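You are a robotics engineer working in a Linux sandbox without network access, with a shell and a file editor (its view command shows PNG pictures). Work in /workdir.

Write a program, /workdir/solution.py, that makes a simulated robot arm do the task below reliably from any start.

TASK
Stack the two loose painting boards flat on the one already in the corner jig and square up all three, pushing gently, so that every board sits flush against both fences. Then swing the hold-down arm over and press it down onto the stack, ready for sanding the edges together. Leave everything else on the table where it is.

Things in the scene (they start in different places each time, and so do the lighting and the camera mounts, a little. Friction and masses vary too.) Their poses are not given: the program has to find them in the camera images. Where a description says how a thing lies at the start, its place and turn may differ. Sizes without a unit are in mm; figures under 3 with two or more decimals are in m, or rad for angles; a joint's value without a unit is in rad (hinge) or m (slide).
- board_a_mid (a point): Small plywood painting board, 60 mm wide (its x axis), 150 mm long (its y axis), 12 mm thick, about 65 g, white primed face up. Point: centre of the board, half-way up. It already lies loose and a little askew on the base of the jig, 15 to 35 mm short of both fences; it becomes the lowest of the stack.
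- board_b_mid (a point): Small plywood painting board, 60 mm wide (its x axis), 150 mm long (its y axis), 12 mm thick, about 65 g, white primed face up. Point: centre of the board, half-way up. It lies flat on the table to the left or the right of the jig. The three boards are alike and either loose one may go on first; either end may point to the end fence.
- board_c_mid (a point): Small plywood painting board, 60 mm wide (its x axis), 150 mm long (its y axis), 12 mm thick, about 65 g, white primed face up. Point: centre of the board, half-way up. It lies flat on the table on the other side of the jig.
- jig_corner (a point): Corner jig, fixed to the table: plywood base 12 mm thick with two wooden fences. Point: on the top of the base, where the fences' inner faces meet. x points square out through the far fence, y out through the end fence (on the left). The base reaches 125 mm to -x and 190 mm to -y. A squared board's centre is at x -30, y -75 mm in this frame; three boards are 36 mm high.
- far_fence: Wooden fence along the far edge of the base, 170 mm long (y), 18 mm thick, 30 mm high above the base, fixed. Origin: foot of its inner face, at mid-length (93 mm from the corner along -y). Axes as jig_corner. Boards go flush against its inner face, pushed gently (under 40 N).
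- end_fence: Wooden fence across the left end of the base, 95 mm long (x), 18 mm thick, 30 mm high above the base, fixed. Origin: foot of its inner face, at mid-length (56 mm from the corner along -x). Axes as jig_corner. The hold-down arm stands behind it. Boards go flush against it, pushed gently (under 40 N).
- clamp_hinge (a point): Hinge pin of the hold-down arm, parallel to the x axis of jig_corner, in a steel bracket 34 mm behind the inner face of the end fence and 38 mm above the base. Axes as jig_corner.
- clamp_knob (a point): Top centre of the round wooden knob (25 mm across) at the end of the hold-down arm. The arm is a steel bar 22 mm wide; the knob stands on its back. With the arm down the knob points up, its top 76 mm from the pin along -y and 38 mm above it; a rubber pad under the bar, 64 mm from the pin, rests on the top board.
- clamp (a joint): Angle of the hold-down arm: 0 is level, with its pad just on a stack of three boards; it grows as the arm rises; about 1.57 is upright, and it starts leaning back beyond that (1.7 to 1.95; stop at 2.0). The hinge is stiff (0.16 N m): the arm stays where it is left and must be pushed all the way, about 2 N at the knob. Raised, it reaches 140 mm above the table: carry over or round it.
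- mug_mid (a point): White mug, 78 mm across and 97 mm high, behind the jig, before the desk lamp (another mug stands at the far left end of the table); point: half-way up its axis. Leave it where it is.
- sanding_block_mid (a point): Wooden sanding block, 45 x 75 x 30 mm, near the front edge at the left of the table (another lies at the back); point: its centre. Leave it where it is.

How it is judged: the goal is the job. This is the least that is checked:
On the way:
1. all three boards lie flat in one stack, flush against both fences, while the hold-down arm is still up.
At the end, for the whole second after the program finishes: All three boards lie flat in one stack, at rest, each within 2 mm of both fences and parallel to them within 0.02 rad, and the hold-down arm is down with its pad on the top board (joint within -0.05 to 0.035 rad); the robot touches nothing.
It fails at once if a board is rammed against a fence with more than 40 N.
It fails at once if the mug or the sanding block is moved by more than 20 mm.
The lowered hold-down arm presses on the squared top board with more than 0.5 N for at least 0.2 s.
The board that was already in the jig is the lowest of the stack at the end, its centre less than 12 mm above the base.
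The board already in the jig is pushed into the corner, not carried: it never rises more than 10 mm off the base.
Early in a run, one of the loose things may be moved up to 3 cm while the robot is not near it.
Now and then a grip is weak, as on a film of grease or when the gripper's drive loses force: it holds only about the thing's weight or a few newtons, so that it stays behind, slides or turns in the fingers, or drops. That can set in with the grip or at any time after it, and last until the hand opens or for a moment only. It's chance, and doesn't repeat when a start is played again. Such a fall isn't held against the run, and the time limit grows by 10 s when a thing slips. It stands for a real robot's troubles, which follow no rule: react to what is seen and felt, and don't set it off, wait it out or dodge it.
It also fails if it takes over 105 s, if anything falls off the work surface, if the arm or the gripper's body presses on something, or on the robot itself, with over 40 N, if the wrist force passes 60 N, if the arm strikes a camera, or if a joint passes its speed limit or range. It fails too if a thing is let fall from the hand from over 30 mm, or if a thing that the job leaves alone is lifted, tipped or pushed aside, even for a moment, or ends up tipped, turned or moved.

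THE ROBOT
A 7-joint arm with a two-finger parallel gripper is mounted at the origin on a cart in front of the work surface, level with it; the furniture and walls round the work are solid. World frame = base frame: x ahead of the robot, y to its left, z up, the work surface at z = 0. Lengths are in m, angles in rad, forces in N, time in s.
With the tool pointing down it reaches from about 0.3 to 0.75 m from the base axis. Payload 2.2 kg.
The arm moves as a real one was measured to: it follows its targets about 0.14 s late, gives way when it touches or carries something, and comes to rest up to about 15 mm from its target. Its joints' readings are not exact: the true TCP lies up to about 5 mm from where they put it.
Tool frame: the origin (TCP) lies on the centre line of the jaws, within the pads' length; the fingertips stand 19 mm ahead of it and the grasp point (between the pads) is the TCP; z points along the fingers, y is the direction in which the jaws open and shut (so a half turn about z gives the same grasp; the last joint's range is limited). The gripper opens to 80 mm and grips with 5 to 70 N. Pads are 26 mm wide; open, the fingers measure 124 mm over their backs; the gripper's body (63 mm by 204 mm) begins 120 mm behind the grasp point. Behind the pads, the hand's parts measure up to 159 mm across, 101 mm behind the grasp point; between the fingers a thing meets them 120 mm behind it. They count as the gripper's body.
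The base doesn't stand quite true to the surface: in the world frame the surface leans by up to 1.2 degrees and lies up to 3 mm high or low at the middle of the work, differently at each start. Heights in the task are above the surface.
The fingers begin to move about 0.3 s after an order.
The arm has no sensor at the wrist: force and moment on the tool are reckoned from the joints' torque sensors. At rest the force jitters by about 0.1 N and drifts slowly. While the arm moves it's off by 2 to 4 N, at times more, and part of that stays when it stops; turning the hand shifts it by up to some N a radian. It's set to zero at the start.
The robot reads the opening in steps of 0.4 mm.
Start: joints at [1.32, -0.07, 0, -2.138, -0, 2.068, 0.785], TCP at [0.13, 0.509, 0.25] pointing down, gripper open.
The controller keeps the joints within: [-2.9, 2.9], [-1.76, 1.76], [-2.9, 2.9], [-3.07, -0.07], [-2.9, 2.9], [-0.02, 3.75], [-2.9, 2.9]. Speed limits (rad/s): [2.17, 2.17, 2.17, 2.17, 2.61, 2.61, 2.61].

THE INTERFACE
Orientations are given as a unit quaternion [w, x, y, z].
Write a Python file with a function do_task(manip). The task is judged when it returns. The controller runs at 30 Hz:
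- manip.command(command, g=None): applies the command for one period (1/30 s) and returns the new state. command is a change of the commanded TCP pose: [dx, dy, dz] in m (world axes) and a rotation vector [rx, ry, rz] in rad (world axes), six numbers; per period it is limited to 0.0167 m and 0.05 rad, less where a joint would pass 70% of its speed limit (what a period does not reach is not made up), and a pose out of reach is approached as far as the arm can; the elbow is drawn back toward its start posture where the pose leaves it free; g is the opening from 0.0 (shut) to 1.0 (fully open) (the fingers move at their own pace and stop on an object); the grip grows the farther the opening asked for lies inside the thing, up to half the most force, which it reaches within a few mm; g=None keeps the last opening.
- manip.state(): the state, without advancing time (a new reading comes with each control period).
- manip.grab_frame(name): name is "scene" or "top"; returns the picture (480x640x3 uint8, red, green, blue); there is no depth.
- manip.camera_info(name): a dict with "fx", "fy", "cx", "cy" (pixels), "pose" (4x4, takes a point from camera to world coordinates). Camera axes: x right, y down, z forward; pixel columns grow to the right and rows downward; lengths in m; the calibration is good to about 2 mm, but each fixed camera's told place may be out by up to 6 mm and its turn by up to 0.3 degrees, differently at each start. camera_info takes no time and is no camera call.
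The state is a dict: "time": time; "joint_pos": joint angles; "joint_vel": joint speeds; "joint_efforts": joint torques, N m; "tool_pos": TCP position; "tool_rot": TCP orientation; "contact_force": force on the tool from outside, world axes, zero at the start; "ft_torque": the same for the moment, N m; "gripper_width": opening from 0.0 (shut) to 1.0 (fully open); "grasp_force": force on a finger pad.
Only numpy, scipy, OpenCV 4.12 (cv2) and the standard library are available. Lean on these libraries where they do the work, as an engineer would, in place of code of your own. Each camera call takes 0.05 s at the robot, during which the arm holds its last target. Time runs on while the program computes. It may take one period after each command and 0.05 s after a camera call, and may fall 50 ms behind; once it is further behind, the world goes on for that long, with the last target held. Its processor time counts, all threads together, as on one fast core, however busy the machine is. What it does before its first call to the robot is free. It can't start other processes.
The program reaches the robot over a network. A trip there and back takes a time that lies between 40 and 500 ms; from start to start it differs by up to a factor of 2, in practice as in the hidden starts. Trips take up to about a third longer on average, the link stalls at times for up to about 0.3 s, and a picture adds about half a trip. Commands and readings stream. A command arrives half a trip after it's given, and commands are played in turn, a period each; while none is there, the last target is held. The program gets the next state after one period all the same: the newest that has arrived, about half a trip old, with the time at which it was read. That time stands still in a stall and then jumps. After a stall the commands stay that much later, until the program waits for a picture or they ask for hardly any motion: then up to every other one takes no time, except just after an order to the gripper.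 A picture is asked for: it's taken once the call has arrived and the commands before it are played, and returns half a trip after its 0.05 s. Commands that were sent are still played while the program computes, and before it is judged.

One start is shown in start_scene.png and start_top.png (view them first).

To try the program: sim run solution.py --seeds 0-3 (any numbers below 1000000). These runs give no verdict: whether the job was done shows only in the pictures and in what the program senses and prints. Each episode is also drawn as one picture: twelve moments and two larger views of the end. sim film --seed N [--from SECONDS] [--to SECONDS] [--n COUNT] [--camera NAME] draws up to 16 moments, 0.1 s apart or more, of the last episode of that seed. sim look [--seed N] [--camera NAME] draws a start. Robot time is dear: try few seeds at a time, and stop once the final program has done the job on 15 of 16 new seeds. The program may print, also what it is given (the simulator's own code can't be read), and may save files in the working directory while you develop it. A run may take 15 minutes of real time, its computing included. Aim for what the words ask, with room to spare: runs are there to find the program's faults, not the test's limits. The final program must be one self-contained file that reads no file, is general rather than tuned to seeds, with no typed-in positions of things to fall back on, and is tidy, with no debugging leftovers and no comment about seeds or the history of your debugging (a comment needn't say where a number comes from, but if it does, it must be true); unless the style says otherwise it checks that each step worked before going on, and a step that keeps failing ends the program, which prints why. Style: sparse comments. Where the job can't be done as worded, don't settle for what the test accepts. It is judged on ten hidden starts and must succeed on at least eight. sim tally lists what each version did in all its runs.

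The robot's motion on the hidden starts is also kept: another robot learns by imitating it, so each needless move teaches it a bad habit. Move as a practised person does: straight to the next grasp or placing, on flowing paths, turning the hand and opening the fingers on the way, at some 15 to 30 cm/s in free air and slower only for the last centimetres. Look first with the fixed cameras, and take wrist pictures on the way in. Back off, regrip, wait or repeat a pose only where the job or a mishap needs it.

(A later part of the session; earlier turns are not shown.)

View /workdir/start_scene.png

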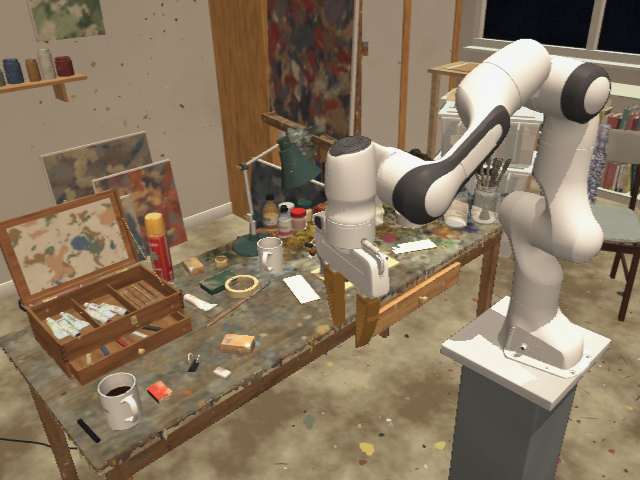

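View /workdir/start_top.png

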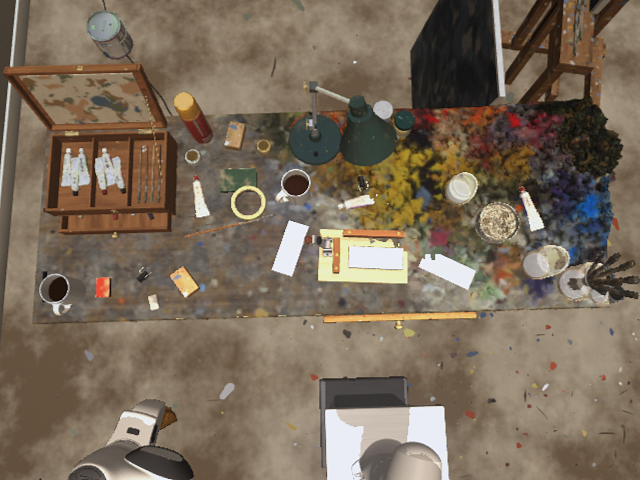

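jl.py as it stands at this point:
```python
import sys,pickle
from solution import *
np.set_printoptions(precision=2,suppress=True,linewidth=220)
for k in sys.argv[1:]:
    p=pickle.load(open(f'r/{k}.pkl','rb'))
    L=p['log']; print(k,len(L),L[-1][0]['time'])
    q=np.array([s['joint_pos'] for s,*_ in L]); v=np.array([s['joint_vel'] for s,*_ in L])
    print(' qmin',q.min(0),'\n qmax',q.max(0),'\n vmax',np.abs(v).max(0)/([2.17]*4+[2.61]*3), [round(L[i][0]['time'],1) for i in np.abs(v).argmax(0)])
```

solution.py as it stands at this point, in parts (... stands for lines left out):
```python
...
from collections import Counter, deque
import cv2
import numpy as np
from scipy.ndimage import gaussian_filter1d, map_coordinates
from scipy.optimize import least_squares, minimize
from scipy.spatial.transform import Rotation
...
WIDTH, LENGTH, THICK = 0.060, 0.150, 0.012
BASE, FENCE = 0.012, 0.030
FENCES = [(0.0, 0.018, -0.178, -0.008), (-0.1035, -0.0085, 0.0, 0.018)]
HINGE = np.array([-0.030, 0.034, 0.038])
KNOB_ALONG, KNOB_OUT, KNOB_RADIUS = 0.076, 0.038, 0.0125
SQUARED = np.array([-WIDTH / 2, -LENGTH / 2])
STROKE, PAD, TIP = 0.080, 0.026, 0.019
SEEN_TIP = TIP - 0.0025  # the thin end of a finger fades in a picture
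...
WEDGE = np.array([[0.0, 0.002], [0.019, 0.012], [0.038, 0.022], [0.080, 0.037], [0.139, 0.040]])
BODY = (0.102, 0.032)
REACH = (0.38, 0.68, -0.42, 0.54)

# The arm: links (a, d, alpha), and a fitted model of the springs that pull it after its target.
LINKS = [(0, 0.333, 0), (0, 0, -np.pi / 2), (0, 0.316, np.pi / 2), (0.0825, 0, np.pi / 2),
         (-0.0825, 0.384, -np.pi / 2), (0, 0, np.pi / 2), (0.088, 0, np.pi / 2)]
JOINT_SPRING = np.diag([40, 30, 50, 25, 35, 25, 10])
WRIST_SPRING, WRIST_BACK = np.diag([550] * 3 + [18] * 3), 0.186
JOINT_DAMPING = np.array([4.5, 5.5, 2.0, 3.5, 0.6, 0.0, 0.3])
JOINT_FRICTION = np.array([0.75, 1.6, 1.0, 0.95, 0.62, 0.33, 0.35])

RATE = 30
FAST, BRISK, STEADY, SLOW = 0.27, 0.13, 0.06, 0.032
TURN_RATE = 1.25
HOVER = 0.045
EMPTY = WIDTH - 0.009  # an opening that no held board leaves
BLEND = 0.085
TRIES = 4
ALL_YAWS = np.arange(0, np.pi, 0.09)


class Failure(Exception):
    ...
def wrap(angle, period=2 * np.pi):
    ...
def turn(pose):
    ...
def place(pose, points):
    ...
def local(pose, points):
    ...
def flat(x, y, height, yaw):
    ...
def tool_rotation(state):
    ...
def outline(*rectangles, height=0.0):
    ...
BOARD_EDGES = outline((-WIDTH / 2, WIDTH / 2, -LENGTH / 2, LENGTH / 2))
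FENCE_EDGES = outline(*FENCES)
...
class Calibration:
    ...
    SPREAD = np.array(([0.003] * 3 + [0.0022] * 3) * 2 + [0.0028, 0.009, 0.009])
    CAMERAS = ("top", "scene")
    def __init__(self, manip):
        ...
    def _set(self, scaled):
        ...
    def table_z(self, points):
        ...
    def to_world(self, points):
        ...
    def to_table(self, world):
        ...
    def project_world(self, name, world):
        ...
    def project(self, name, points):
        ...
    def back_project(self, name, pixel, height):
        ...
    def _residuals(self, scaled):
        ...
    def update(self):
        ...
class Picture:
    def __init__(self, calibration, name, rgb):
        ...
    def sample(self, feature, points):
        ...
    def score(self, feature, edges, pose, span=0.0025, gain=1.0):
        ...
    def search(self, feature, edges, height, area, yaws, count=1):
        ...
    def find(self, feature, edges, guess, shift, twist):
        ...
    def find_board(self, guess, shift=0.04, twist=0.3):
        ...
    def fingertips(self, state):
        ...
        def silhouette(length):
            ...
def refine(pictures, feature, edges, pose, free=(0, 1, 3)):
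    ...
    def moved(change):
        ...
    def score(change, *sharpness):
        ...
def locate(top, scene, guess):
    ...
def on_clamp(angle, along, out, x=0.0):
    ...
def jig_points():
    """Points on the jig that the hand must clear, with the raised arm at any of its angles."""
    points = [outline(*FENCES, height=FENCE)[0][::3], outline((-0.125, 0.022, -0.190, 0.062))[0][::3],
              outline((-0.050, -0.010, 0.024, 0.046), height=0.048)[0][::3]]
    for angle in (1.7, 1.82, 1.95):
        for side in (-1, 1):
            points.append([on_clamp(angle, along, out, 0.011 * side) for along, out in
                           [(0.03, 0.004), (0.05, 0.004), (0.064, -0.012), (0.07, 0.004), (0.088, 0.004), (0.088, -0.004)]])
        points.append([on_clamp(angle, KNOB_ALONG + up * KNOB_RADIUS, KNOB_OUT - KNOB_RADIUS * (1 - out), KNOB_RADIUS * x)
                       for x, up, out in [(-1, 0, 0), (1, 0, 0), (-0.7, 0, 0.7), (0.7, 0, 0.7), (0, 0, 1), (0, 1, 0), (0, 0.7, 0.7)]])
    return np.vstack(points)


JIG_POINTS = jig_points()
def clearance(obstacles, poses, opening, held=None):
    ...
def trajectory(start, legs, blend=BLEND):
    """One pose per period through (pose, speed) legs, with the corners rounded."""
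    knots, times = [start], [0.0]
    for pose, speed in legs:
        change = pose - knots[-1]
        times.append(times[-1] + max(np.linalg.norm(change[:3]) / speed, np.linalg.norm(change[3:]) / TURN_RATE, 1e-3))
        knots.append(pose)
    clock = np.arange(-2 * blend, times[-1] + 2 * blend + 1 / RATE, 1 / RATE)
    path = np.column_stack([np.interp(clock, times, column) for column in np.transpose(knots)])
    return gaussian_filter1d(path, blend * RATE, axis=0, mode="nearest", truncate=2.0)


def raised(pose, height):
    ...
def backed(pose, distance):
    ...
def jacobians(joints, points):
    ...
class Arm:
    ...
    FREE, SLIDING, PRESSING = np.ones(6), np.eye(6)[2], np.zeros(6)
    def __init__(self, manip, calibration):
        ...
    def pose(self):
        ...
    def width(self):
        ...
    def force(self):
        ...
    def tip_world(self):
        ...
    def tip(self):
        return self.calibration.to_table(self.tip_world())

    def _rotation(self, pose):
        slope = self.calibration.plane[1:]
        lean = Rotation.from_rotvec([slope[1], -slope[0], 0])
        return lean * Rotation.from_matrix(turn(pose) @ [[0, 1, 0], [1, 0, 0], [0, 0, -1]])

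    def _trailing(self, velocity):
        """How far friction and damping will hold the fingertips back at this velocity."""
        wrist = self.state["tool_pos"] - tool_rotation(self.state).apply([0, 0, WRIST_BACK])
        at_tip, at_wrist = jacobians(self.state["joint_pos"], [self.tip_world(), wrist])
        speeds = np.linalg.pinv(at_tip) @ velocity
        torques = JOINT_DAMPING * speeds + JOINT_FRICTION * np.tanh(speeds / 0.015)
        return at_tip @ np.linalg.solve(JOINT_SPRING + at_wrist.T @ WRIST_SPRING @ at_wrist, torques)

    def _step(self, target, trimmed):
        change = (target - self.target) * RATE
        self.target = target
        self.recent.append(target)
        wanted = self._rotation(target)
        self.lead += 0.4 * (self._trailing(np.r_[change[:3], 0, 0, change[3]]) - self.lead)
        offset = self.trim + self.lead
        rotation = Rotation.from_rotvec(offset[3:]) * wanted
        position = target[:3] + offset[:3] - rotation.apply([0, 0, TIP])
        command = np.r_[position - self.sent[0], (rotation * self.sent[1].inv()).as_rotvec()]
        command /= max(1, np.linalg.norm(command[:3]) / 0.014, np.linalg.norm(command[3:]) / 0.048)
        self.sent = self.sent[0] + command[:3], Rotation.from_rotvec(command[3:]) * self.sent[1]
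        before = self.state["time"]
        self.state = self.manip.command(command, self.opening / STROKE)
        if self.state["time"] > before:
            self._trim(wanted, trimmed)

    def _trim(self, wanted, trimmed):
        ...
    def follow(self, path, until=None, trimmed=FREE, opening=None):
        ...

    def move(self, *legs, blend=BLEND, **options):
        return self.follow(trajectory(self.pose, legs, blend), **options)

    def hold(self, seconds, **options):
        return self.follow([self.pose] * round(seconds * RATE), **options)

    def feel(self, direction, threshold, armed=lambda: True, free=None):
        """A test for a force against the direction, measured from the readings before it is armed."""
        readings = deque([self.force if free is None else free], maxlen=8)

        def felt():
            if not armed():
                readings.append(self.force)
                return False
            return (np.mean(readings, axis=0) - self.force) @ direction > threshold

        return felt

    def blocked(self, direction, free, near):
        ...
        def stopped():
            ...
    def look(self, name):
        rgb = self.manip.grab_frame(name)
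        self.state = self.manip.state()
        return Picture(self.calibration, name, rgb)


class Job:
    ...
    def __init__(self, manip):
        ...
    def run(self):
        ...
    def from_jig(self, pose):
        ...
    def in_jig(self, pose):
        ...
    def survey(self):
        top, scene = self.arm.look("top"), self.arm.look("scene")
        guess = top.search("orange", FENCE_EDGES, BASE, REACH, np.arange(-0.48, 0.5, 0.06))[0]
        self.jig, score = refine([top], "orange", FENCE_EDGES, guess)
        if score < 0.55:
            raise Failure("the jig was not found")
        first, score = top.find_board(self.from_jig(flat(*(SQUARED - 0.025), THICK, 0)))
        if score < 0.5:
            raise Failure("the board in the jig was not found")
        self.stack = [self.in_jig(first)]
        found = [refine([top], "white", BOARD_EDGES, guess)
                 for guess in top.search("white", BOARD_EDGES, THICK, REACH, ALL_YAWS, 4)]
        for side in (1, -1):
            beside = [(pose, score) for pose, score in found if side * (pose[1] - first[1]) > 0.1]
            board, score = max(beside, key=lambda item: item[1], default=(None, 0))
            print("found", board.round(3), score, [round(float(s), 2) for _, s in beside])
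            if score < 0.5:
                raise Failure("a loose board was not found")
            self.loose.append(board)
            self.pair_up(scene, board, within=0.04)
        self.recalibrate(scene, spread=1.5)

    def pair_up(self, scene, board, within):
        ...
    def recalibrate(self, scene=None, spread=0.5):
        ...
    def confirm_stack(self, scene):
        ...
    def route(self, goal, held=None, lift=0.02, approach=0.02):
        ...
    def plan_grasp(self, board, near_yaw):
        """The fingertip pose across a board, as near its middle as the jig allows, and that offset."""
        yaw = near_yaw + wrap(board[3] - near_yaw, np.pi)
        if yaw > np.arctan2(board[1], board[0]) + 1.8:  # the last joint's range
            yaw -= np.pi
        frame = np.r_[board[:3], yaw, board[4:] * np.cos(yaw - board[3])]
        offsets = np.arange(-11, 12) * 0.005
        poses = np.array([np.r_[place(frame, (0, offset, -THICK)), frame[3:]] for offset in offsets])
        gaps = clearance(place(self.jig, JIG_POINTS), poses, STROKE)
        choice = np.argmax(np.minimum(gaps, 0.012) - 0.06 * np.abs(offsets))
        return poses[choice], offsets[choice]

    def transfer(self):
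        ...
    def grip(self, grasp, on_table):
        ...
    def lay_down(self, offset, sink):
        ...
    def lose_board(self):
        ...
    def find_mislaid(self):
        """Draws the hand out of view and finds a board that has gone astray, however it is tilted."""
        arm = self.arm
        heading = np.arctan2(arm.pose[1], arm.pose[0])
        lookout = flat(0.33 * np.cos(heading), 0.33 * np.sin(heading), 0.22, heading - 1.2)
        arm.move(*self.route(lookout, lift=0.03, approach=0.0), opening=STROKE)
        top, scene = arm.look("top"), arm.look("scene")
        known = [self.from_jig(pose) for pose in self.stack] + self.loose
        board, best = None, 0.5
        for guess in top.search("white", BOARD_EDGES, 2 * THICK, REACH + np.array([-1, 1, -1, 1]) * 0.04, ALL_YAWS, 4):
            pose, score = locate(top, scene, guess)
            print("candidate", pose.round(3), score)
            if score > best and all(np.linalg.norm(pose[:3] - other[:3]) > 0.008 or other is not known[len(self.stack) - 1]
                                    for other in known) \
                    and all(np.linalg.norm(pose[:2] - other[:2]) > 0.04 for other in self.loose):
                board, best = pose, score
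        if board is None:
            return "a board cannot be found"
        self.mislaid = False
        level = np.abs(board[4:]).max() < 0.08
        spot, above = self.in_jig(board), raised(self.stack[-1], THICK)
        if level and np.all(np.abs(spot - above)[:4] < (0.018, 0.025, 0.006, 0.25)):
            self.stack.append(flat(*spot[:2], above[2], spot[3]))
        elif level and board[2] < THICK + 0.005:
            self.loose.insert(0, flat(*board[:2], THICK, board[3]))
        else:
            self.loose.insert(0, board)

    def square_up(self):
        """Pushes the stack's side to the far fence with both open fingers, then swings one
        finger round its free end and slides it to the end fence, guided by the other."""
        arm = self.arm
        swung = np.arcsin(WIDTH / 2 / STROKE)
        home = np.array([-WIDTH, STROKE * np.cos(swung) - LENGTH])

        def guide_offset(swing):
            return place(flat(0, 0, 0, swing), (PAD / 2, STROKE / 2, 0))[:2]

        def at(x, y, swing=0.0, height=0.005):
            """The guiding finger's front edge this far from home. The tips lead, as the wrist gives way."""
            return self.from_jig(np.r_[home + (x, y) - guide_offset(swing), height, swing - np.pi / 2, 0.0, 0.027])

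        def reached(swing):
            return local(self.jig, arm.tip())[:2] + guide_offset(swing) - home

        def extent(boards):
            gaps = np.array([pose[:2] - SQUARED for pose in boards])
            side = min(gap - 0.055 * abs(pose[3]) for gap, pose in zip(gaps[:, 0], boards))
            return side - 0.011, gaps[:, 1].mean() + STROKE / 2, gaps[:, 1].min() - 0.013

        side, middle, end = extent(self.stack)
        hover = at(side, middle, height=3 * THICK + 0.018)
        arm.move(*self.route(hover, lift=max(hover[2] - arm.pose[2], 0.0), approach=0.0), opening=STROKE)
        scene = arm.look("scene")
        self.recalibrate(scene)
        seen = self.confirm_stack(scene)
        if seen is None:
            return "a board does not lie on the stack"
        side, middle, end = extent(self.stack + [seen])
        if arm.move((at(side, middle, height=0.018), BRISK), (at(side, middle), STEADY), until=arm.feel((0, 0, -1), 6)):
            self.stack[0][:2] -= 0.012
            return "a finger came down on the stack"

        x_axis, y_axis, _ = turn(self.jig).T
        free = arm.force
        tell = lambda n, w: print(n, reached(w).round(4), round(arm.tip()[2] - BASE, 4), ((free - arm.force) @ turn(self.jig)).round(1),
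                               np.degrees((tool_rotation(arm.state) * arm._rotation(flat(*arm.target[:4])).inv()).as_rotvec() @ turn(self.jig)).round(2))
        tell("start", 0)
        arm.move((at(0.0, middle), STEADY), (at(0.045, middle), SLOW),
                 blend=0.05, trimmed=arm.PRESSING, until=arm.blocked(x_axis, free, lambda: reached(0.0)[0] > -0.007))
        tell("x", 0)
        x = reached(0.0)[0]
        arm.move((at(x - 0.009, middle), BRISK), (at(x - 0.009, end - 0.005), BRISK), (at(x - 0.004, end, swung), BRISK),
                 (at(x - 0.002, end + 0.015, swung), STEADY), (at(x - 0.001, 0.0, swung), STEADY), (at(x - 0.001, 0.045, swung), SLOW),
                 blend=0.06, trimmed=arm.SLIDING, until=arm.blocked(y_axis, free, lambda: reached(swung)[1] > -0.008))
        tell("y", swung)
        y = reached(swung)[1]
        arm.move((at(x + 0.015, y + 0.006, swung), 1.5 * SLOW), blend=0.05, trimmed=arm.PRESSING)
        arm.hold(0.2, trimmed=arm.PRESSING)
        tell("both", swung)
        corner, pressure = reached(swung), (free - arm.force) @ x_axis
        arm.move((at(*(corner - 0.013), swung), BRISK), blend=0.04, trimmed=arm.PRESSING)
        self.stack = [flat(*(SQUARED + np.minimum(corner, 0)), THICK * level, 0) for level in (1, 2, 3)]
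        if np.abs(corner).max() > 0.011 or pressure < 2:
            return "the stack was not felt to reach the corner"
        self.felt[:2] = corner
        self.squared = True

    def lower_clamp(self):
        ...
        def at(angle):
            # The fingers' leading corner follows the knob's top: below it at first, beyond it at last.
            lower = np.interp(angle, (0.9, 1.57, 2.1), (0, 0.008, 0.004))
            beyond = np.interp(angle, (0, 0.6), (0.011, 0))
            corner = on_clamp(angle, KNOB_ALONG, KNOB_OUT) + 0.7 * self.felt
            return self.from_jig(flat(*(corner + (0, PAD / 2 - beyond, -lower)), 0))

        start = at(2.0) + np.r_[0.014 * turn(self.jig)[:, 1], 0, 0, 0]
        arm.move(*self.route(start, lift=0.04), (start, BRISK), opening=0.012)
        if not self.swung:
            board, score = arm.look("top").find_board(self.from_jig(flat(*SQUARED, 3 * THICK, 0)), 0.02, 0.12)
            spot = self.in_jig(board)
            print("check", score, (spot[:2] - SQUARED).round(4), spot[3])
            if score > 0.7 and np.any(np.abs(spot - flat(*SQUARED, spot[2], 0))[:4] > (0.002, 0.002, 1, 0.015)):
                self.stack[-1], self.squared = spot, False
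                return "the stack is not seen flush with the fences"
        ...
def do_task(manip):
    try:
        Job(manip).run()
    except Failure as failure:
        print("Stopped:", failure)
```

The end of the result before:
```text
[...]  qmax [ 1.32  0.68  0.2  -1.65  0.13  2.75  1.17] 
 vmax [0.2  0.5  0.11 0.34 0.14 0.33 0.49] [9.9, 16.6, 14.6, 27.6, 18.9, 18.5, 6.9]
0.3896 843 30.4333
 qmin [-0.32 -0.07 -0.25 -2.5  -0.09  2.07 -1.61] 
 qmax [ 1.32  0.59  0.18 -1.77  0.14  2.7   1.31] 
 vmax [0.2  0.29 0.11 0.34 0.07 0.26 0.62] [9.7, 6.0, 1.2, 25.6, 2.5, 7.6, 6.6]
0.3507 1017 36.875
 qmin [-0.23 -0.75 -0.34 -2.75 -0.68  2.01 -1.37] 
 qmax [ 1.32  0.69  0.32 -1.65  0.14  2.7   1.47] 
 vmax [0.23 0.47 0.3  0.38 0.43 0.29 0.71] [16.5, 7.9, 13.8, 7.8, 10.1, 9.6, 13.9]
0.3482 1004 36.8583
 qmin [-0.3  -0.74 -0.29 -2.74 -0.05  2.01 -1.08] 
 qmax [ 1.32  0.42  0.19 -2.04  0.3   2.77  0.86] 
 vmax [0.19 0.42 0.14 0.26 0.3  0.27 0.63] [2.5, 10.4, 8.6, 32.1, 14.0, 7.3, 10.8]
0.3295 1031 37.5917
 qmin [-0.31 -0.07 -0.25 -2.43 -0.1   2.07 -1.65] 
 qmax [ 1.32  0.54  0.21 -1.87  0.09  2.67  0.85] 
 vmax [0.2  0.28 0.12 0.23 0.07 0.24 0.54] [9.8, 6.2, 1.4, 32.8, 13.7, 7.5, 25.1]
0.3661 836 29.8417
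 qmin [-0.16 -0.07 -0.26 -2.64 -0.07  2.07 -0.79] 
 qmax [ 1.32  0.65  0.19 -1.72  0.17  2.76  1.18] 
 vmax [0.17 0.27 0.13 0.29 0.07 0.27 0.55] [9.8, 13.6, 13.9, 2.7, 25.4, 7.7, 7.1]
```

```bash
cd /workdir && cp solution.py solution_debug_v10.py && python3 - <<'E'
import re
s=open('solution.py').read()
def rep(a,b):
    global s
    assert s.count(a)==1,(s.count(a),a)
    s=s.replace(a,b)
rep('''JOINT_FRICTION = np.array([0.75, 1.6, 1.0, 0.95, 0.62, 0.33, 0.35])
''','''JOINT_FRICTION = np.array([0.75, 1.6, 1.0, 0.95, 0.62, 0.33, 0.35])
JOINT_SPEED = 0.6 * np.array([2.17] * 4 + [2.61] * 3)
''')
rep('''HOVER = 0.045
''','''MAX_TILT = 0.22  # more would fold the elbow against its stop
HOVER = 0.045
''')
rep('''    def _trailing(self, velocity):
        """How far friction and damping will hold the fingertips back at this velocity."""
        wrist = self.state["tool_pos"] - tool_rotation(self.state).apply([0, 0, WRIST_BACK])
        at_tip, at_wrist = jacobians(self.state["joint_pos"], [self.tip_world(), wrist])
        speeds = np.linalg.pinv(at_tip) @ velocity
        torques = JOINT_DAMPING * speeds + JOINT_FRICTION * np.tanh(speeds / 0.015)
        return at_tip @ np.linalg.solve(JOINT_SPRING + at_wrist.T @ WRIST_SPRING @ at_wrist, torques)

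''','''    def _model(self):
        """The matrices from fingertip velocity to joint speeds, and from joint torques to fingertip give."""
        wrist = self.state["tool_pos"] - tool_rotation(self.state).apply([0, 0, WRIST_BACK])
        at_tip, at_wrist = jacobians(self.state["joint_pos"], [self.tip_world(), wrist])
        return np.linalg.pinv(at_tip), at_tip @ np.linalg.inv(JOINT_SPRING + at_wrist.T @ WRIST_SPRING @ at_wrist)

''')
rep('''        self.lead += 0.4 * (self._trailing(np.r_[change[:3], 0, 0, change[3]]) - self.lead)
''','''        to_joints, give = self._model()
        speeds = to_joints @ np.r_[change[:3], 0, 0, change[3]]
        drag = JOINT_DAMPING * speeds + JOINT_FRICTION * np.tanh(speeds / 0.015)
        self.lead += 0.4 * (give @ drag - self.lead)
''')
rep('''        command /= max(1, np.linalg.norm(command[:3]) / 0.014, np.linalg.norm(command[3:]) / 0.048)
''','''        # The controller drops what exceeds its limits, which would put `sent` out of step.
        command /= max(1, np.linalg.norm(command[:3]) / 0.014, np.linalg.norm(command[3:]) / 0.048,
                       np.abs(to_joints @ command * RATE / JOINT_SPEED).max())
''')
rep('''armed=lambda: True, free=None):''','''armed=lambda: True):''')
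rep('''deque([self.force if free is None else free], maxlen=8)''','''deque([self.force], maxlen=8)''')
rep('''        self.state = self.manip.state()
        return Picture''','''        self.state = self.manip.state()
        if np.linalg.norm(self.tip_world() - self.target[:3]) > 0.04:
            raise Failure("the arm does not follow its target")
        return Picture''')
rep('''        poses = np.array([np.r_[place(frame, (0, offset, -THICK)), frame[3:]] for offset in offsets])
''','''        tilt = np.clip(frame[4:], -MAX_TILT, MAX_TILT)
        depth = THICK / 2 + WIDTH / 2 * abs(np.sin(frame[4] - tilt[0]))
        poses = np.array([backed(np.r_[place(frame, (0, offset, -THICK / 2)), yaw, tilt], -depth)
                          for offset in offsets])
''')
rep('''        known = [self.from_jig(pose) for pose in self.stack] + self.loose
''','''        stacked = self.from_jig(self.stack[-1])
''')
rep('''            if score > best and all(np.linalg.norm(pose[:3] - other[:3]) > 0.008 or other is not known[len(self.stack) - 1]
                                    for other in known) \\
                    and all(np.linalg.norm(pose[:2] - other[:2]) > 0.04 for other in self.loose):
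''','''            known = (np.linalg.norm((pose - stacked)[:3]) < 0.008
                     or any(np.linalg.norm((pose - other)[:2]) < 0.04 for other in self.loose))
            if score > best and not known:
''')
open('solution.py','w').write(s)
w=open('wrap_drop.txt').read()
w=w.replace("        st=s.m.command(c,g); a=s.job.arm;","        if s.job.swung and not hasattr(s,'pp') and s.log[-1][0]['contact_force'][2]>6 and np.allclose(a.recent[-1],a.recent[-6]): s.pp=s.grab_frame('scene')\n        st=s.m.command(c,g); a=s.job.arm;")
open('wrap_drop.txt','w').write(w)
E
cat solution.py wrap_drop.txt > dev.py; sim run dev.py --seeds 33,26
```

```text
seed 33: ran (41.59 s, 0.41 s of it while the program computed)
  peaks (forces smoothed over 0.04 s; joint_speed as a share of its limit): {'wrist_N': 13.32, 'joint_speed': 0.72}
  printed:
    0.4 found [0.544 0.358 0.012 1.592 0.    0.   ] 0.994407 [0.99]
    0.4 found [ 0.476 -0.23   0.012  0.29   0.     0.   ] 0.96588284 [0.97, 0.97]
    3.0 hover [0.0058 0.0137 0.     0.0183 0.     0.    ] 0.81539154
    4.3 touch True [-0.0023  0.0022  0.0014]
    4.8 first [-0.053  -0.1002  0.012   0.0652  0.      0.    ] [-0.053  -0.1002  0.012   0.0652  0.      0.    ] 0.93577963
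    5.1 grip 0.0571 34.963594526052475 [ 0.0026 -0.0032  0.0011]
    8.1 down [ 0.0008 -0.0018  0.0018] 0.0571 34.96461868286133
    8.6 next [-0.0001  0.0009  0.      0.0018  0.      0.    ] 0.9154903
    8.7 laid [ 0.0009 -0.0011  0.0015] [-0.7 -1.9  0.4] -0.02 0.0013
    10.9 hover [0.0009 0.0007 0.     0.0079 0.     0.    ] 0.89528644
    10.9 stack [-0.0543 -0.1002  0.024   0.0652  0.      0.    ] [-0.054  -0.0976  0.024   0.049   0.      0.    ] 0.97976846
    12.0 touch True [-0.0006  0.001   0.0029]
    12.8 grip 0.0571 35.03301814198494 [0.001  0.0003 0.0017]
    13.8 HARNESS lets go
    14.6 the board slipped out of the fingers
    16.6 candidate [ 0.525  0.093  0.035 -0.019 -0.007  0.006] 0.76859665
    16.6 candidate [ 0.475 -0.     0.037  3.02   0.495 -0.166] 0.95362175
    16.6 candidate [ 0.543  0.023  0.018 -0.094 -0.034 -0.045] 0.42211962
    16.6 candidate [ 0.708 -0.263  0.028  2.617  0.663  0.084] 0.4016402
    19.6 touch False [-0.0069  0.0068  0.0112]
    20.4 grip 0.0567 34.75019253033679 [ 0.0004 -0.0063 -0.0038]
    21.9 down [0.0014 0.0076 0.0016] 0.0567 34.75922645084211
    22.5 laid [0.0004 0.0026 0.0003] [-0.5 -0.5 -0.8] -0.025 0.0073
    24.6 stack [-0.0546 -0.1002  0.036   0.0652  0.      0.    ] [-0.0554 -0.0956  0.036   0.1058  0.      0.    ] 0.80403626
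    25.5 start [-0.04    0.0156] 0.0065 [0. 0. 0.] [ 0.69 -1.35 -0.26]
    27.0 x [0.001  0.0184] 0.0042 [ 6.6  0.1 -3.3] [-0.5  -0.57 -0.83]
    29.4 y [ 0.0003 -0.0012] 0.004 [ 0.3  6.8 -0.2] [-0.73 -1.18 -1.45]
    30.3 both [ 0.0014 -0.0018] 0.0039 [ 5.9  2.6 -2.2] [-1.31 -0.13 -1.39]
    33.4 check 0.9956064 [-0.0001 -0.0004] 0.00022009355486618531
    36.7 clamp True [ 0.0026  0.0015 -0.0039] [-3.2938583  -1.89510266  9.73358049]
    37.7 END [2, 5, 2]
    40.2 FINAL 0 0.94 [-0.2 -0.6] 0.0027
    40.2 key 0.3896
seed 26: ran (41.31 s, 0.41 s of it while the program computed)
  peaks (forces smoothed over 0.04 s; joint_speed as a share of its limit): {'wrist_N': 15.39, 'joint_speed': 0.65}
  printed:
    0.4 found [0.503 0.456 0.012 1.586 0.    0.   ] 0.938461 [0.94]
    0.4 found [ 0.551 -0.183  0.012  0.189  0.     0.   ] 0.7060117 [0.71]
    2.9 hover [-0.0004  0.0001  0.     -0.001   0.      0.    ] 0.8655925
    4.1 touch True [-0.0022  0.0008 -0.0011]
    4.6 first [-0.0586 -0.1021  0.012   0.0467  0.      0.    ] [-0.0586 -0.1022  0.012   0.0477  0.      0.    ] 0.97911114
    4.9 grip 0.0571 35.00482812523842 [ 0.003  -0.0027  0.0012]
    6.1 HARNESS lets go
    6.9 the board slipped out of the fingers
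    8.8 candidate [0.538 0.035 0.024 3.078 0.001 0.005] 0.95885634
    8.8 candidate [ 0.469  0.203  0.021  2.079  0.31  -0.006] 0.9829556
    8.8 candidate [ 0.523 -0.182  0.012  0.198  0.014 -0.002] 0.8666469
    8.8 candidate [ 0.716 -0.198  0.017  0.253 -0.113  0.096] 0.46829313
    11.8 touch False [ 0.0005 -0.0013  0.0055]
    12.6 grip 0.0571 34.930093333823606 [-0.0011 -0.0003 -0.0027]
    15.3 down [-0.0038  0.0012 -0.0009] 0.0571 34.91742657364739
    15.6 next [-0.027   0.0019  0.      0.0128  0.      0.    ] 0.84483695
    15.8 laid [-0.0034  0.0017 -0.0008] [-0.2  0.6 -1.1] -0.04 0.0028
    17.6 hover [ 0.0004  0.0012  0.     -0.0008  0.      0.    ] 0.68318206
    17.6 stack [-0.0586 -0.1022  0.024   0.0477  0.      0.    ] [-0.0635 -0.0969  0.024   0.0278  0.      0.    ] 0.9741027
    18.8 touch True [ 0.001   0.     -0.0002]
    19.6 grip 0.0571 35.02144083380699 [0.001  0.0005 0.0022]
    21.5 down [-0.005   0.0017  0.0005] 0.0571 34.99069958925247
    22.0 laid [-0.003  -0.0008  0.0006] [-0.1  0.8 -1.2] 0.0 0.0021
    24.2 stack [-0.0586 -0.1022  0.036   0.0477  0.      0.    ] [-0.064  -0.1033  0.036   0.0466  0.      0.    ] 0.701057
    25.1 start [-0.0446  0.0109] 0.0057 [0. 0. 0.] [ 0.22 -1.44  0.86]
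    26.8 x [0.0043 0.0156] 0.0037 [ 6.6  0.5 -3.4] [-0.24 -0.26 -0.01]
    29.2 y [ 0.0029 -0.0003] 0.0043 [0.2 6.5 1.9] [ 0.69 -1.45 -0.87]
    30.1 both [ 0.0042 -0.0006] 0.0041 [ 8.1  4.4 -2.1] [ 0.07  0.26 -1.03]
    33.2 check 0.9958472 [-0.0003  0.0005] 0.003136779093137143
    36.6 clamp True [ 0.0028  0.0042 -0.0033] [-3.01004126 -0.0161229   9.04167344]
    37.5 END [2, 5, 2]
    40.0 FINAL 0 0.95 [-0.4  0.4] 0.0059
    40.0 key 0.3507
seed 26 drawn, picture: /workdir/pics/film_46_26.png
seed 33 drawn, picture: /workdir/pics/film_46_33.png
2 run
```

```bash
cd /workdir && python3 jl.py 0.3896 0.3507; python3 - <<'E'
import pickle,cv2
from solution import *
rows=[]
for k in ('0.3896','0.3507'):
    p=pickle.load(open(f'r/{k}.pkl','rb'))
    class M:
        def camera_info(s,n): return p[n+'_i']
    c=Calibration(M()); c._set(p['scaled'])
    sc=[x for x in p['pics'] if x[0]=='scene'][-2:]
    print([x[2]['time'] for x in sc])
    u,v=c.project('scene',place(p['jig'],(-.03,-.03,.05))).round().astype(int)
    rows.append(np.hstack([cv2.resize(x[1][v-35:v+35,u-45:u+45,::-1],None,fx=7,fy=7,interpolation=cv2.INTER_CUBIC) for x in sc]))
cv2.imwrite('z.png',np.vstack(rows))
E
```

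View /workdir/z.png

```text
0.3896 1020 37.7083
 qmin [-0.32 -0.75 -0.27 -2.75 -0.12  2.01 -1.61] 
 qmax [ 1.32  0.59  0.17 -1.78  0.75  2.95  1.31] 
 vmax [0.2  0.48 0.28 0.4  0.44 0.42 0.72] [9.7, 15.7, 17.9, 21.6, 18.1, 17.8, 18.1]
0.3507 1025 37.5417
 qmin [-0.23 -0.75 -0.3  -2.75 -0.54  2.01 -1.37] 
 qmax [ 1.32  0.69  0.27 -1.65  0.14  2.7   1.47] 
 vmax [0.21 0.5  0.27 0.38 0.35 0.28 0.65] [16.7, 14.7, 13.9, 7.9, 10.2, 13.5, 14.0]
[36.5583, 40.225]
[36.4, 39.95]
```

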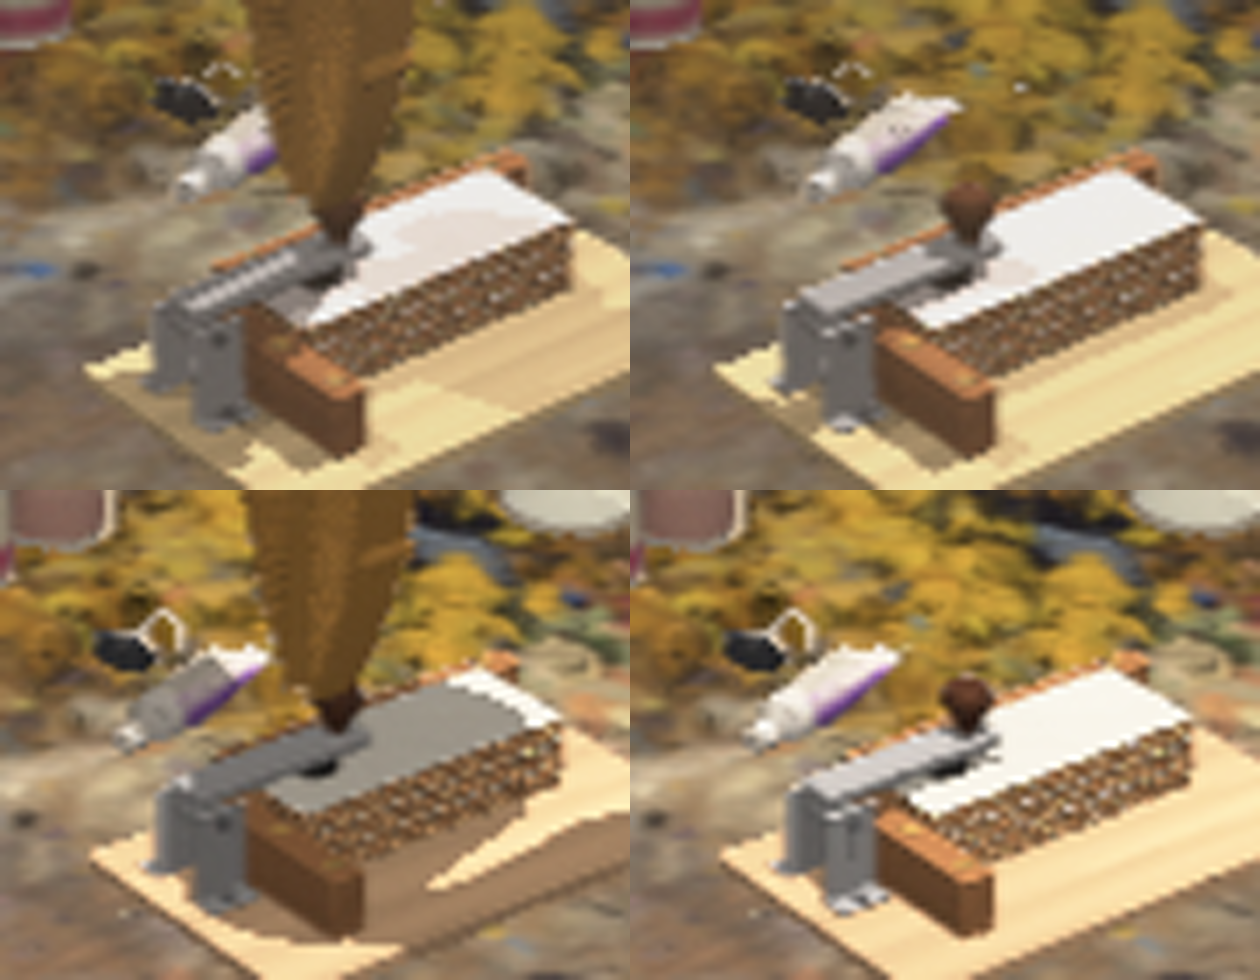

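```bash
cd /workdir && cp solution.py solution_debug_v11.py && python3 - <<'E'
import re
s=open('solution.py').read()
def rep(a,b):
    global s
    assert s.count(a)==1,(s.count(a),a)
    s=s.replace(a,b)
s=re.sub(r' +tell = lambda.*\n.*\n','',s)
s=re.sub(r' +tell\(.*\n','',s)
s=re.sub(r' +print\("(found|stack|hover|touch|first|grip|down|next|laid|candidate|check|clamp)".*\n','',s)
rep('''            board, score = max(beside, key=lambda item: item[1], default=(None, 0))
''','''            board, score = max(beside, key=lambda item: item[1], default=(None, 0))
''')
rep('''    for angle in (1.7, 1.82, 1.95):
        for side in (-1, 1):
            points.append([on_clamp(angle, along, out, 0.011 * side) for along, out in
                           [(0.03, 0.004), (0.05, 0.004), (0.064, -0.012), (0.07, 0.004), (0.088, 0.004), (0.088, -0.004)]])
        points.append([on_clamp(angle, KNOB_ALONG + up * KNOB_RADIUS, KNOB_OUT - KNOB_RADIUS * (1 - out), KNOB_RADIUS * x)
                       for x, up, out in [(-1, 0, 0), (1, 0, 0), (-0.7, 0, 0.7), (0.7, 0, 0.7), (0, 0, 1), (0, 1, 0), (0, 0.7, 0.7)]])
''','''    bar = [(along, out, x) for x in (-0.011, 0.011) for along, out in
           [(0.03, 0.004), (0.05, 0.004), (0.064, -0.012), (0.07, 0.004), (0.088, 0.004), (0.088, -0.004)]]
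    ball = np.array([(0, 0, -1), (0, 0, 1), (0, 0.7, -0.7), (0, 0.7, 0.7), (0, 1, 0), (1, 0, 0), (0.7, 0.7, 0)])
    knob = (KNOB_ALONG, KNOB_OUT - KNOB_RADIUS, 0) + KNOB_RADIUS * ball
    points.append([on_clamp(angle, *point) for angle in (1.7, 1.82, 1.95) for point in [*bar, *knob]])
''')
rep('''        times.append(times[-1] + max(np.linalg.norm(change[:3]) / speed, np.linalg.norm(change[3:]) / TURN_RATE, 1e-3))
''','''        duration = max(np.linalg.norm(change[:3]) / speed, np.linalg.norm(change[3:]) / TURN_RATE, 1e-3)
        times.append(times[-1] + duration)
''')
rep('''        for guess in top.search("white", BOARD_EDGES, 2 * THICK, REACH + np.array([-1, 1, -1, 1]) * 0.04, ALL_YAWS, 4):
''','''        area = REACH + 0.04 * np.array([-1, 1, -1, 1])
        for guess in top.search("white", BOARD_EDGES, 2 * THICK, area, ALL_YAWS, 4):
''')
rep('''        if arm.move((at(side, middle, height=0.018), BRISK), (at(side, middle), STEADY), until=arm.feel((0, 0, -1), 6)):
''','''        if arm.move((at(side, middle, height=0.018), BRISK), (at(side, middle), STEADY),
                    until=arm.feel((0, 0, -1), 6)):
''')
rep('''        arm.move((at(0.0, middle), STEADY), (at(0.045, middle), SLOW),
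                 blend=0.05, trimmed=arm.PRESSING, until=arm.blocked(x_axis, free, lambda: reached(0.0)[0] > -0.007))
''','''        arm.move((at(0.0, middle), STEADY), (at(0.045, middle), SLOW), blend=0.05, trimmed=arm.PRESSING,
                 until=arm.blocked(x_axis, free, lambda: reached(0.0)[0] > -0.007))
''')
rep('''        arm.move((at(x - 0.009, middle), BRISK), (at(x - 0.009, end - 0.005), BRISK), (at(x - 0.004, end, swung), BRISK),
                 (at(x - 0.002, end + 0.015, swung), STEADY), (at(x - 0.001, 0.0, swung), STEADY), (at(x - 0.001, 0.045, swung), SLOW),
                 blend=0.06, trimmed=arm.SLIDING, until=arm.blocked(y_axis, free, lambda: reached(swung)[1] > -0.008))
''','''        round_the_end = [(at(x - 0.009, middle), BRISK), (at(x - 0.009, end - 0.005), BRISK),
                         (at(x - 0.004, end, swung), BRISK)]
        slide = [(at(x - 0.002, end + 0.015, swung), STEADY), (at(x - 0.001, 0.0, swung), STEADY),
                 (at(x - 0.001, 0.045, swung), SLOW)]
        arm.move(*round_the_end, *slide, blend=0.06, trimmed=arm.SLIDING,
                 until=arm.blocked(y_axis, free, lambda: reached(swung)[1] > -0.008))
''')
rep('''            spot = self.in_jig(board)
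            if score > 0.7 and np.any(np.abs(spot - flat(*SQUARED, spot[2], 0))[:4] > (0.002, 0.002, 1, 0.015)):
                self.stack[-1], self.squared = spot, False
                return "the stack is not seen flush with the fences"
''','''            if score > 0.7:
                spot = self.in_jig(board)
                gaps = SQUARED - spot[:2]
                print(f"Top board seen {(gaps * 1000).round(1)} mm from the fences, {spot[3]:.3f} rad askew")
                if np.abs(gaps).max() > 0.002 or abs(spot[3]) > 0.015:
                    self.stack[-1], self.squared = spot, False
                    return "the stack is not seen flush with the fences"
''')
rep('''        Job(manip).run()
''','''        Job(manip).run()
        print("Done: the stack is squared and held down")
''')
open('solution.py','w').write(s)
E
awk 'length>120{print FILENAME": "FNR": "length}' solution.py; grep -n "print" solution.py; python3 -m pyflakes solution.py 2>&1 | head; python3 - <<'E'
import numpy as np, solution as a, solution_debug_v11 as b
from scipy.spatial import cKDTree
print(a.JIG_POINTS.shape,b.JIG_POINTS.shape,cKDTree(a.JIG_POINTS).query(b.JIG_POINTS)[0].max())
E
sed -n 465,800p solution.py
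```

```text
494:                print(trouble)
785:                print(f"Top board seen {(gaps * 1000).round(1)} mm from the fences, {spot[3]:.3f} rad askew")
803:        print("Done: the stack is squared and held down")
805:        print("Stopped:", failure)
(185, 3) (185, 3) 0.0
        return Picture(self.calibration, name, rgb)


class Job:
    """Each step returns None, or a few words on what went wrong."""

    def __init__(self, manip):
        self.calibration = Calibration(manip)
        self.arm = Arm(manip, self.calibration)
        self.jig = None
        self.loose = []
        self.stack = []  # poses in the jig's frame, lowest first
        self.mislaid = False
        self.squared = False
        self.felt = np.zeros(3)  # where the corner was felt, in the jig's frame
        self.swung = False

    def run(self):
        self.survey()
        troubles = Counter()
        while True:
            if self.mislaid:
                step = self.find_mislaid
            elif self.loose:
                step = self.transfer
            else:
                step = self.lower_clamp if self.squared else self.square_up
            trouble = step()
            if trouble:
                print(trouble)
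                troubles[trouble] += 1
                if troubles[trouble] >= TRIES:
                    raise Failure(f"{trouble}, {TRIES} times")
            elif step == self.lower_clamp:
                return

    def from_jig(self, pose):
        return np.r_[place(self.jig, pose[:3]), pose[3] + self.jig[3], pose[4:]]

    def in_jig(self, pose):
        return flat(*local(self.jig, pose[:3]), wrap(pose[3] - self.jig[3], np.pi))

    def survey(self):
        top, scene = self.arm.look("top"), self.arm.look("scene")
        guess = top.search("orange", FENCE_EDGES, BASE, REACH, np.arange(-0.48, 0.5, 0.06))[0]
        self.jig, score = refine([top], "orange", FENCE_EDGES, guess)
        if score < 0.55:
            raise Failure("the jig was not found")
        first, score = top.find_board(self.from_jig(flat(*(SQUARED - 0.025), THICK, 0)))
        if score < 0.5:
            raise Failure("the board in the jig was not found")
        self.stack = [self.in_jig(first)]
        found = [refine([top], "white", BOARD_EDGES, guess)
                 for guess in top.search("white", BOARD_EDGES, THICK, REACH, ALL_YAWS, 4)]
        for side in (1, -1):
            beside = [(pose, score) for pose, score in found if side * (pose[1] - first[1]) > 0.1]
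            board, score = max(beside, key=lambda item: item[1], default=(None, 0))
            if score < 0.5:
                raise Failure("a loose board was not found")
            self.loose.append(board)
            self.pair_up(scene, board, within=0.04)
        self.recalibrate(scene, spread=1.5)

    def pair_up(self, scene, board, within):
        """Ties the cameras together by a board found from the top, if the scene camera sees it there."""
        seen, score = scene.find_board(board, 0.028, 0.0)
        if score > 0.65 and np.linalg.norm((seen - board)[:2]) < within:
            project = self.calibration.project
            self.calibration.pairs.append((project("top", board[:3]), project("scene", seen[:3]), board[2]))

    def recalibrate(self, scene=None, spread=0.5):
        """Takes in the fingertips, if a picture shows them, and moves the known poses along."""
        calibration, poses = self.calibration, [self.jig] + self.loose
        sighting = scene and scene.fingertips(self.arm.state)
        if sighting:
            calibration.hands.append((*sighting, spread))
        pixels = [calibration.project("top", pose[:3]) for pose in poses]
        calibration.update()
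        for pose, pixel in zip(poses, pixels):
            pose[:2] = calibration.back_project("top", pixel, pose[2])[:2]

    def confirm_stack(self, scene):
        """Checks that the board laid last lies where it was put."""
        board, score = scene.find_board(self.from_jig(self.stack[-1]), 0.012, 0.12)
        if score < 0.5:
            self.stack.pop()
            self.mislaid = True
            return None
        return self.in_jig(board)

    def route(self, goal, held=None, lift=0.02, approach=0.02):
        """Legs of the shortest of a family of arches that clears the jig, ending above the goal."""
        arm, obstacles = self.arm, place(self.jig, JIG_POINTS)
        start = arm.pose
        first, last = raised(start, lift), raised(goal, approach)
        opening = STROKE if held is None else WIDTH
        ends = clearance(obstacles, np.array([start, goal]), opening, held)
        lowest = 0.072 if np.linalg.norm((goal - start)[:2]) > 0.08 else 0.0
        arches = []
        for height in (lowest, 0.11, 0.145, 0.17):
            for leave in (0.4, 0.2, 0.0, -0.1):
                for arrive in (0.75, 0.9, 1.0):
                    arch = [first + share * (last - first) for share in (leave, arrive)]
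                    arch[0][3:] = first[3:] + max(leave, 0) * (last - first)[3:]
                    arches.append([first] + [raised(pose, max(height - pose[2], 0)) for pose in arch] + [last])
        arches.sort(key=lambda arch: np.linalg.norm(np.diff(arch, axis=0)[:, :3], axis=1).sum())
        best = -np.inf, None
        for arch in arches:
            legs = list(zip(arch, (BRISK, FAST, FAST, FAST)))
            path = trajectory(start, legs + [(goal, BRISK)])[::3]
            away = np.linalg.norm(path[:, None, :3] - [start[:3], goal[:3]], axis=2)
            needed = np.minimum(0.016, (0.7 * ends + 0.15 * away).min(axis=1))
            spare = (clearance(obstacles, path, opening, held) - needed).min()
            if spare > best[0]:
                best = spare, legs
            if spare >= 0:
                break
        return best[1]

    def plan_grasp(self, board, near_yaw):
        """The fingertip pose across a board, as near its middle as the jig allows, and that offset."""
        yaw = near_yaw + wrap(board[3] - near_yaw, np.pi)
        if yaw > np.arctan2(board[1], board[0]) + 1.8:  # the last joint's range
            yaw -= np.pi
        frame = np.r_[board[:3], yaw, board[4:] * np.cos(yaw - board[3])]
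        offsets = np.arange(-11, 12) * 0.005
        tilt = np.clip(frame[4:], -MAX_TILT, MAX_TILT)
        depth = THICK / 2 + WIDTH / 2 * abs(np.sin(frame[4] - tilt[0]))
        poses = np.array([backed(np.r_[place(frame, (0, offset, -THICK / 2)), yaw, tilt], -depth)
                          for offset in offsets])
        gaps = clearance(place(self.jig, JIG_POINTS), poses, STROKE)
        choice = np.argmax(np.minimum(gaps, 0.012) - 0.06 * np.abs(offsets))
        return poses[choice], offsets[choice]

    def transfer(self):
        """Takes the next loose board to the stack."""
        arm = self.arm
        on_table = self.loose[0][2] == THICK
        grasp, _ = self.plan_grasp(self.loose[0], self.jig[3])
        hover = backed(grasp, HOVER)
        arm.move(*self.route(hover, lift=0.03 if arm.pose[2] < HOVER else 0.0, approach=0.012),
                 (hover, STEADY), opening=STROKE)
        scene = arm.look("scene")
        if len(self.calibration.pairs) < 2 and not self.calibration.touches:
            self.pair_up(scene, self.loose[0], within=0.012)
        self.recalibrate(scene)
        if on_table:
            board, score = scene.find_board(self.loose[0], 0.045)
            if score > 0.6 or score > max(0.35, refine([scene], "white", BOARD_EDGES, self.loose[0])[1] + 0.15):
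                self.loose[0] = board
        if len(self.stack) > 1 and len(self.loose) + len(self.stack) == 3 and on_table:
            if self.confirm_stack(scene) is None:
                return "a board does not lie on the stack"
        grasp, offset = self.plan_grasp(self.loose[0], hover[3])
        sink = self.grip(grasp, on_table)
        if sink is None:
            arm.opening = STROKE
            arm.hold(1.0, until=lambda: arm.width > WIDTH, trimmed=arm.PRESSING)
            self.lose_board()
            return "the board was not gripped"
        return self.lay_down(offset, sink)

    def grip(self, grasp, on_table):
        """Feels for the table, then closes. Returns how far the board reaches below the fingertips."""
        arm = self.arm
        level = backed(grasp, 0.003)
        bottom = backed(grasp, -0.025) if on_table else level
        landed = arm.feel((0, 0, -1), 3.5, armed=lambda: arm.tip()[2] < grasp[2] + 0.024)
        touched = arm.move((backed(grasp, 0.032), BRISK), (backed(grasp, 0.008), STEADY), (bottom, SLOW), until=landed)
        floor = arm.tip_world()
        if touched:
            level[2] = arm.tip()[2] + 0.002
        arm.opening = 0.0
        arm.move((level, BRISK), blend=0.04, trimmed=arm.PRESSING)
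        if len(self.stack) == 1 and on_table:
            board, score = arm.look("top").find_board(self.from_jig(self.stack[0]))
            if score > 0.6:
                self.stack[0] = self.in_jig(board)
        arm.hold(1.2, until=lambda: arm.width < WIDTH - 0.001, trimmed=arm.PRESSING)
        arm.hold(0.1, trimmed=arm.PRESSING)
        if not EMPTY < arm.width < WIDTH + 0.004:
            return None
        if not (touched and on_table):
            return max(arm.tip()[2] - grasp[2], 0.0)
        self.calibration.touches.append(floor)
        self.recalibrate()
        return max(arm.tip()[2], 0.0)

    def lay_down(self, offset, sink):
        """Lays the held board on the stack, leaving room for a finger at the far fence."""
        arm = self.arm
        spot = raised(self.stack[-1], THICK)
        spot[0] = min(spot[0], SQUARED[0] - 0.023 + offset * np.sin(spot[3]))
        spot[1] = min(spot[1], SQUARED[1] - 0.014)
        board, origin = self.from_jig(spot), arm.tip()
        goal = np.r_[place(board, (0, offset, sink - THICK)), board[3:]]
        legs = self.route(goal, held=offset) + [(raised(goal, 0.008), STEADY), (raised(goal, -0.003), SLOW)]
        if arm.move(*legs, until=lambda: arm.width < EMPTY):
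            arm.opening = STROKE
            if np.linalg.norm((arm.tip() - origin)[:2]) > 0.04 or self.loose[0][2] != THICK:
                self.lose_board()
            return "the board slipped out of the fingers"
        arm.opening = WIDTH + 0.011
        self.stack.append(spot)
        self.loose.pop(0)
        arm.hold(0.1, trimmed=arm.PRESSING)
        if self.loose:
            board, score = arm.look("scene").find_board(self.loose[0], 0.045)
            if score > 0.65:
                self.loose[0] = board
        arm.hold(1.5, until=lambda: arm.width > WIDTH + 0.001, trimmed=arm.PRESSING)

    def lose_board(self):
        self.loose.pop(0)
        self.mislaid = True

    def find_mislaid(self):
        """Draws the hand out of view and finds a board that has gone astray, however it is tilted."""
        arm = self.arm
        heading = np.arctan2(arm.pose[1], arm.pose[0])
        lookout = flat(0.33 * np.cos(heading), 0.33 * np.sin(heading), 0.22, heading - 1.2)
        arm.move(*self.route(lookout, lift=0.03, approach=0.0), opening=STROKE)
        top, scene = arm.look("top"), arm.look("scene")
        stacked = self.from_jig(self.stack[-1])
        board, best = None, 0.5
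        area = REACH + 0.04 * np.array([-1, 1, -1, 1])
        for guess in top.search("white", BOARD_EDGES, 2 * THICK, area, ALL_YAWS, 4):
            pose, score = locate(top, scene, guess)
            known = (np.linalg.norm((pose - stacked)[:3]) < 0.008
                     or any(np.linalg.norm((pose - other)[:2]) < 0.04 for other in self.loose))
            if score > best and not known:
                board, best = pose, score
        if board is None:
            return "a board cannot be found"
        self.mislaid = False
        level = np.abs(board[4:]).max() < 0.08
        spot, above = self.in_jig(board), raised(self.stack[-1], THICK)
        if level and np.all(np.abs(spot - above)[:4] < (0.018, 0.025, 0.006, 0.25)):
            self.stack.append(flat(*spot[:2], above[2], spot[3]))
        elif level and board[2] < THICK + 0.005:
            self.loose.insert(0, flat(*board[:2], THICK, board[3]))
        else:
            self.loose.insert(0, board)

    def square_up(self):
        """Pushes the stack's side to the far fence with both open fingers, then swings one
        finger round its free end and slides it to the end fence, guided by the other."""
        arm = self.arm
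        swung = np.arcsin(WIDTH / 2 / STROKE)
        home = np.array([-WIDTH, STROKE * np.cos(swung) - LENGTH])

        def guide_offset(swing):
            return place(flat(0, 0, 0, swing), (PAD / 2, STROKE / 2, 0))[:2]

        def at(x, y, swing=0.0, height=0.005):
            """The guiding finger's front edge this far from home. The tips lead, as the wrist gives way."""
            return self.from_jig(np.r_[home + (x, y) - guide_offset(swing), height, swing - np.pi / 2, 0.0, 0.027])

        def reached(swing):
            return local(self.jig, arm.tip())[:2] + guide_offset(swing) - home

        def extent(boards):
            gaps = np.array([pose[:2] - SQUARED for pose in boards])
            side = min(gap - 0.055 * abs(pose[3]) for gap, pose in zip(gaps[:, 0], boards))
            return side - 0.011, gaps[:, 1].mean() + STROKE / 2, gaps[:, 1].min() - 0.013

        side, middle, end = extent(self.stack)
        hover = at(side, middle, height=3 * THICK + 0.018)
        arm.move(*self.route(hover, lift=max(hover[2] - arm.pose[2], 0.0), approach=0.0), opening=STROKE)
        scene = arm.look("scene")
        self.recalibrate(scene)
        seen = self.confirm_stack(scene)
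        if seen is None:
            return "a board does not lie on the stack"
        side, middle, end = extent(self.stack + [seen])
        if arm.move((at(side, middle, height=0.018), BRISK), (at(side, middle), STEADY),
                    until=arm.feel((0, 0, -1), 6)):
            self.stack[0][:2] -= 0.012
            return "a finger came down on the stack"

        x_axis, y_axis, _ = turn(self.jig).T
        free = arm.force
        arm.move((at(0.0, middle), STEADY), (at(0.045, middle), SLOW), blend=0.05, trimmed=arm.PRESSING,
                 until=arm.blocked(x_axis, free, lambda: reached(0.0)[0] > -0.007))
        x = reached(0.0)[0]
        round_the_end = [(at(x - 0.009, middle), BRISK), (at(x - 0.009, end - 0.005), BRISK),
                         (at(x - 0.004, end, swung), BRISK)]
        slide = [(at(x - 0.002, end + 0.015, swung), STEADY), (at(x - 0.001, 0.0, swung), STEADY),
                 (at(x - 0.001, 0.045, swung), SLOW)]
        arm.move(*round_the_end, *slide, blend=0.06, trimmed=arm.SLIDING,
                 until=arm.blocked(y_axis, free, lambda: reached(swung)[1] > -0.008))
        y = reached(swung)[1]
        arm.move((at(x + 0.015, y + 0.006, swung), 1.5 * SLOW), blend=0.05, trimmed=arm.PRESSING)
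        arm.hold(0.2, trimmed=arm.PRESSING)
        corner, pressure = reached(swung), (free - arm.force) @ x_axis
        arm.move((at(*(corner - 0.013), swung), BRISK), blend=0.04, trimmed=arm.PRESSING)
        self.stack = [flat(*(SQUARED + np.minimum(corner, 0)), THICK * level, 0) for level in (1, 2, 3)]
        if np.abs(corner).max() > 0.011 or pressure < 2:
            return "the stack was not felt to reach the corner"
        self.felt[:2] = corner
        self.squared = True

    def lower_clamp(self):
        """Rolls the knob over with the nearly shut fingers, then presses it down."""
        arm = self.arm

        def at(angle):
            # The fingers' leading corner follows the knob's top: below it at first, beyond it at last.
            lower = np.interp(angle, (0.9, 1.57, 2.1), (0, 0.008, 0.004))
            beyond = np.interp(angle, (0, 0.6), (0.011, 0))
            corner = on_clamp(angle, KNOB_ALONG, KNOB_OUT) + 0.7 * self.felt
            return self.from_jig(flat(*(corner + (0, PAD / 2 - beyond, -lower)), 0))

        start = at(2.0) + np.r_[0.014 * turn(self.jig)[:, 1], 0, 0, 0]
        arm.move(*self.route(start, lift=0.04), (start, BRISK), opening=0.012)
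        if not self.swung:
            board, score = arm.look("top").find_board(self.from_jig(flat(*SQUARED, 3 * THICK, 0)), 0.02, 0.12)
            if score > 0.7:
                spot = self.in_jig(board)
                gaps = SQUARED - spot[:2]
                print(f"Top board seen {(gaps * 1000).round(1)} mm from the fences, {spot[3]:.3f} rad askew")
                if np.abs(gaps).max() > 0.002 or abs(spot[3]) > 0.015:
                    self.stack[-1], self.squared = spot, False
                    return "the stack is not seen flush with the fences"
        self.swung = True
        down = at(0)
        legs = [(at(angle), 0.1) for angle in np.linspace(1.9, 0.1, 13)] + [(raised(down, -0.03), SLOW)]
        pressed = arm.move(*legs, trimmed=arm.PRESSING, until=arm.feel((0, 0, -1), 7))
        arm.hold(0.3, trimmed=arm.PRESSING)
        short = arm.tip()[2] - down[2]
        arm.move((raised(down, 0.06), BRISK), trimmed=arm.PRESSING)
        if not pressed or abs(short) > 0.007:
            return "the hold-down arm was not felt to rest on the stack"


def do_task(manip):
```

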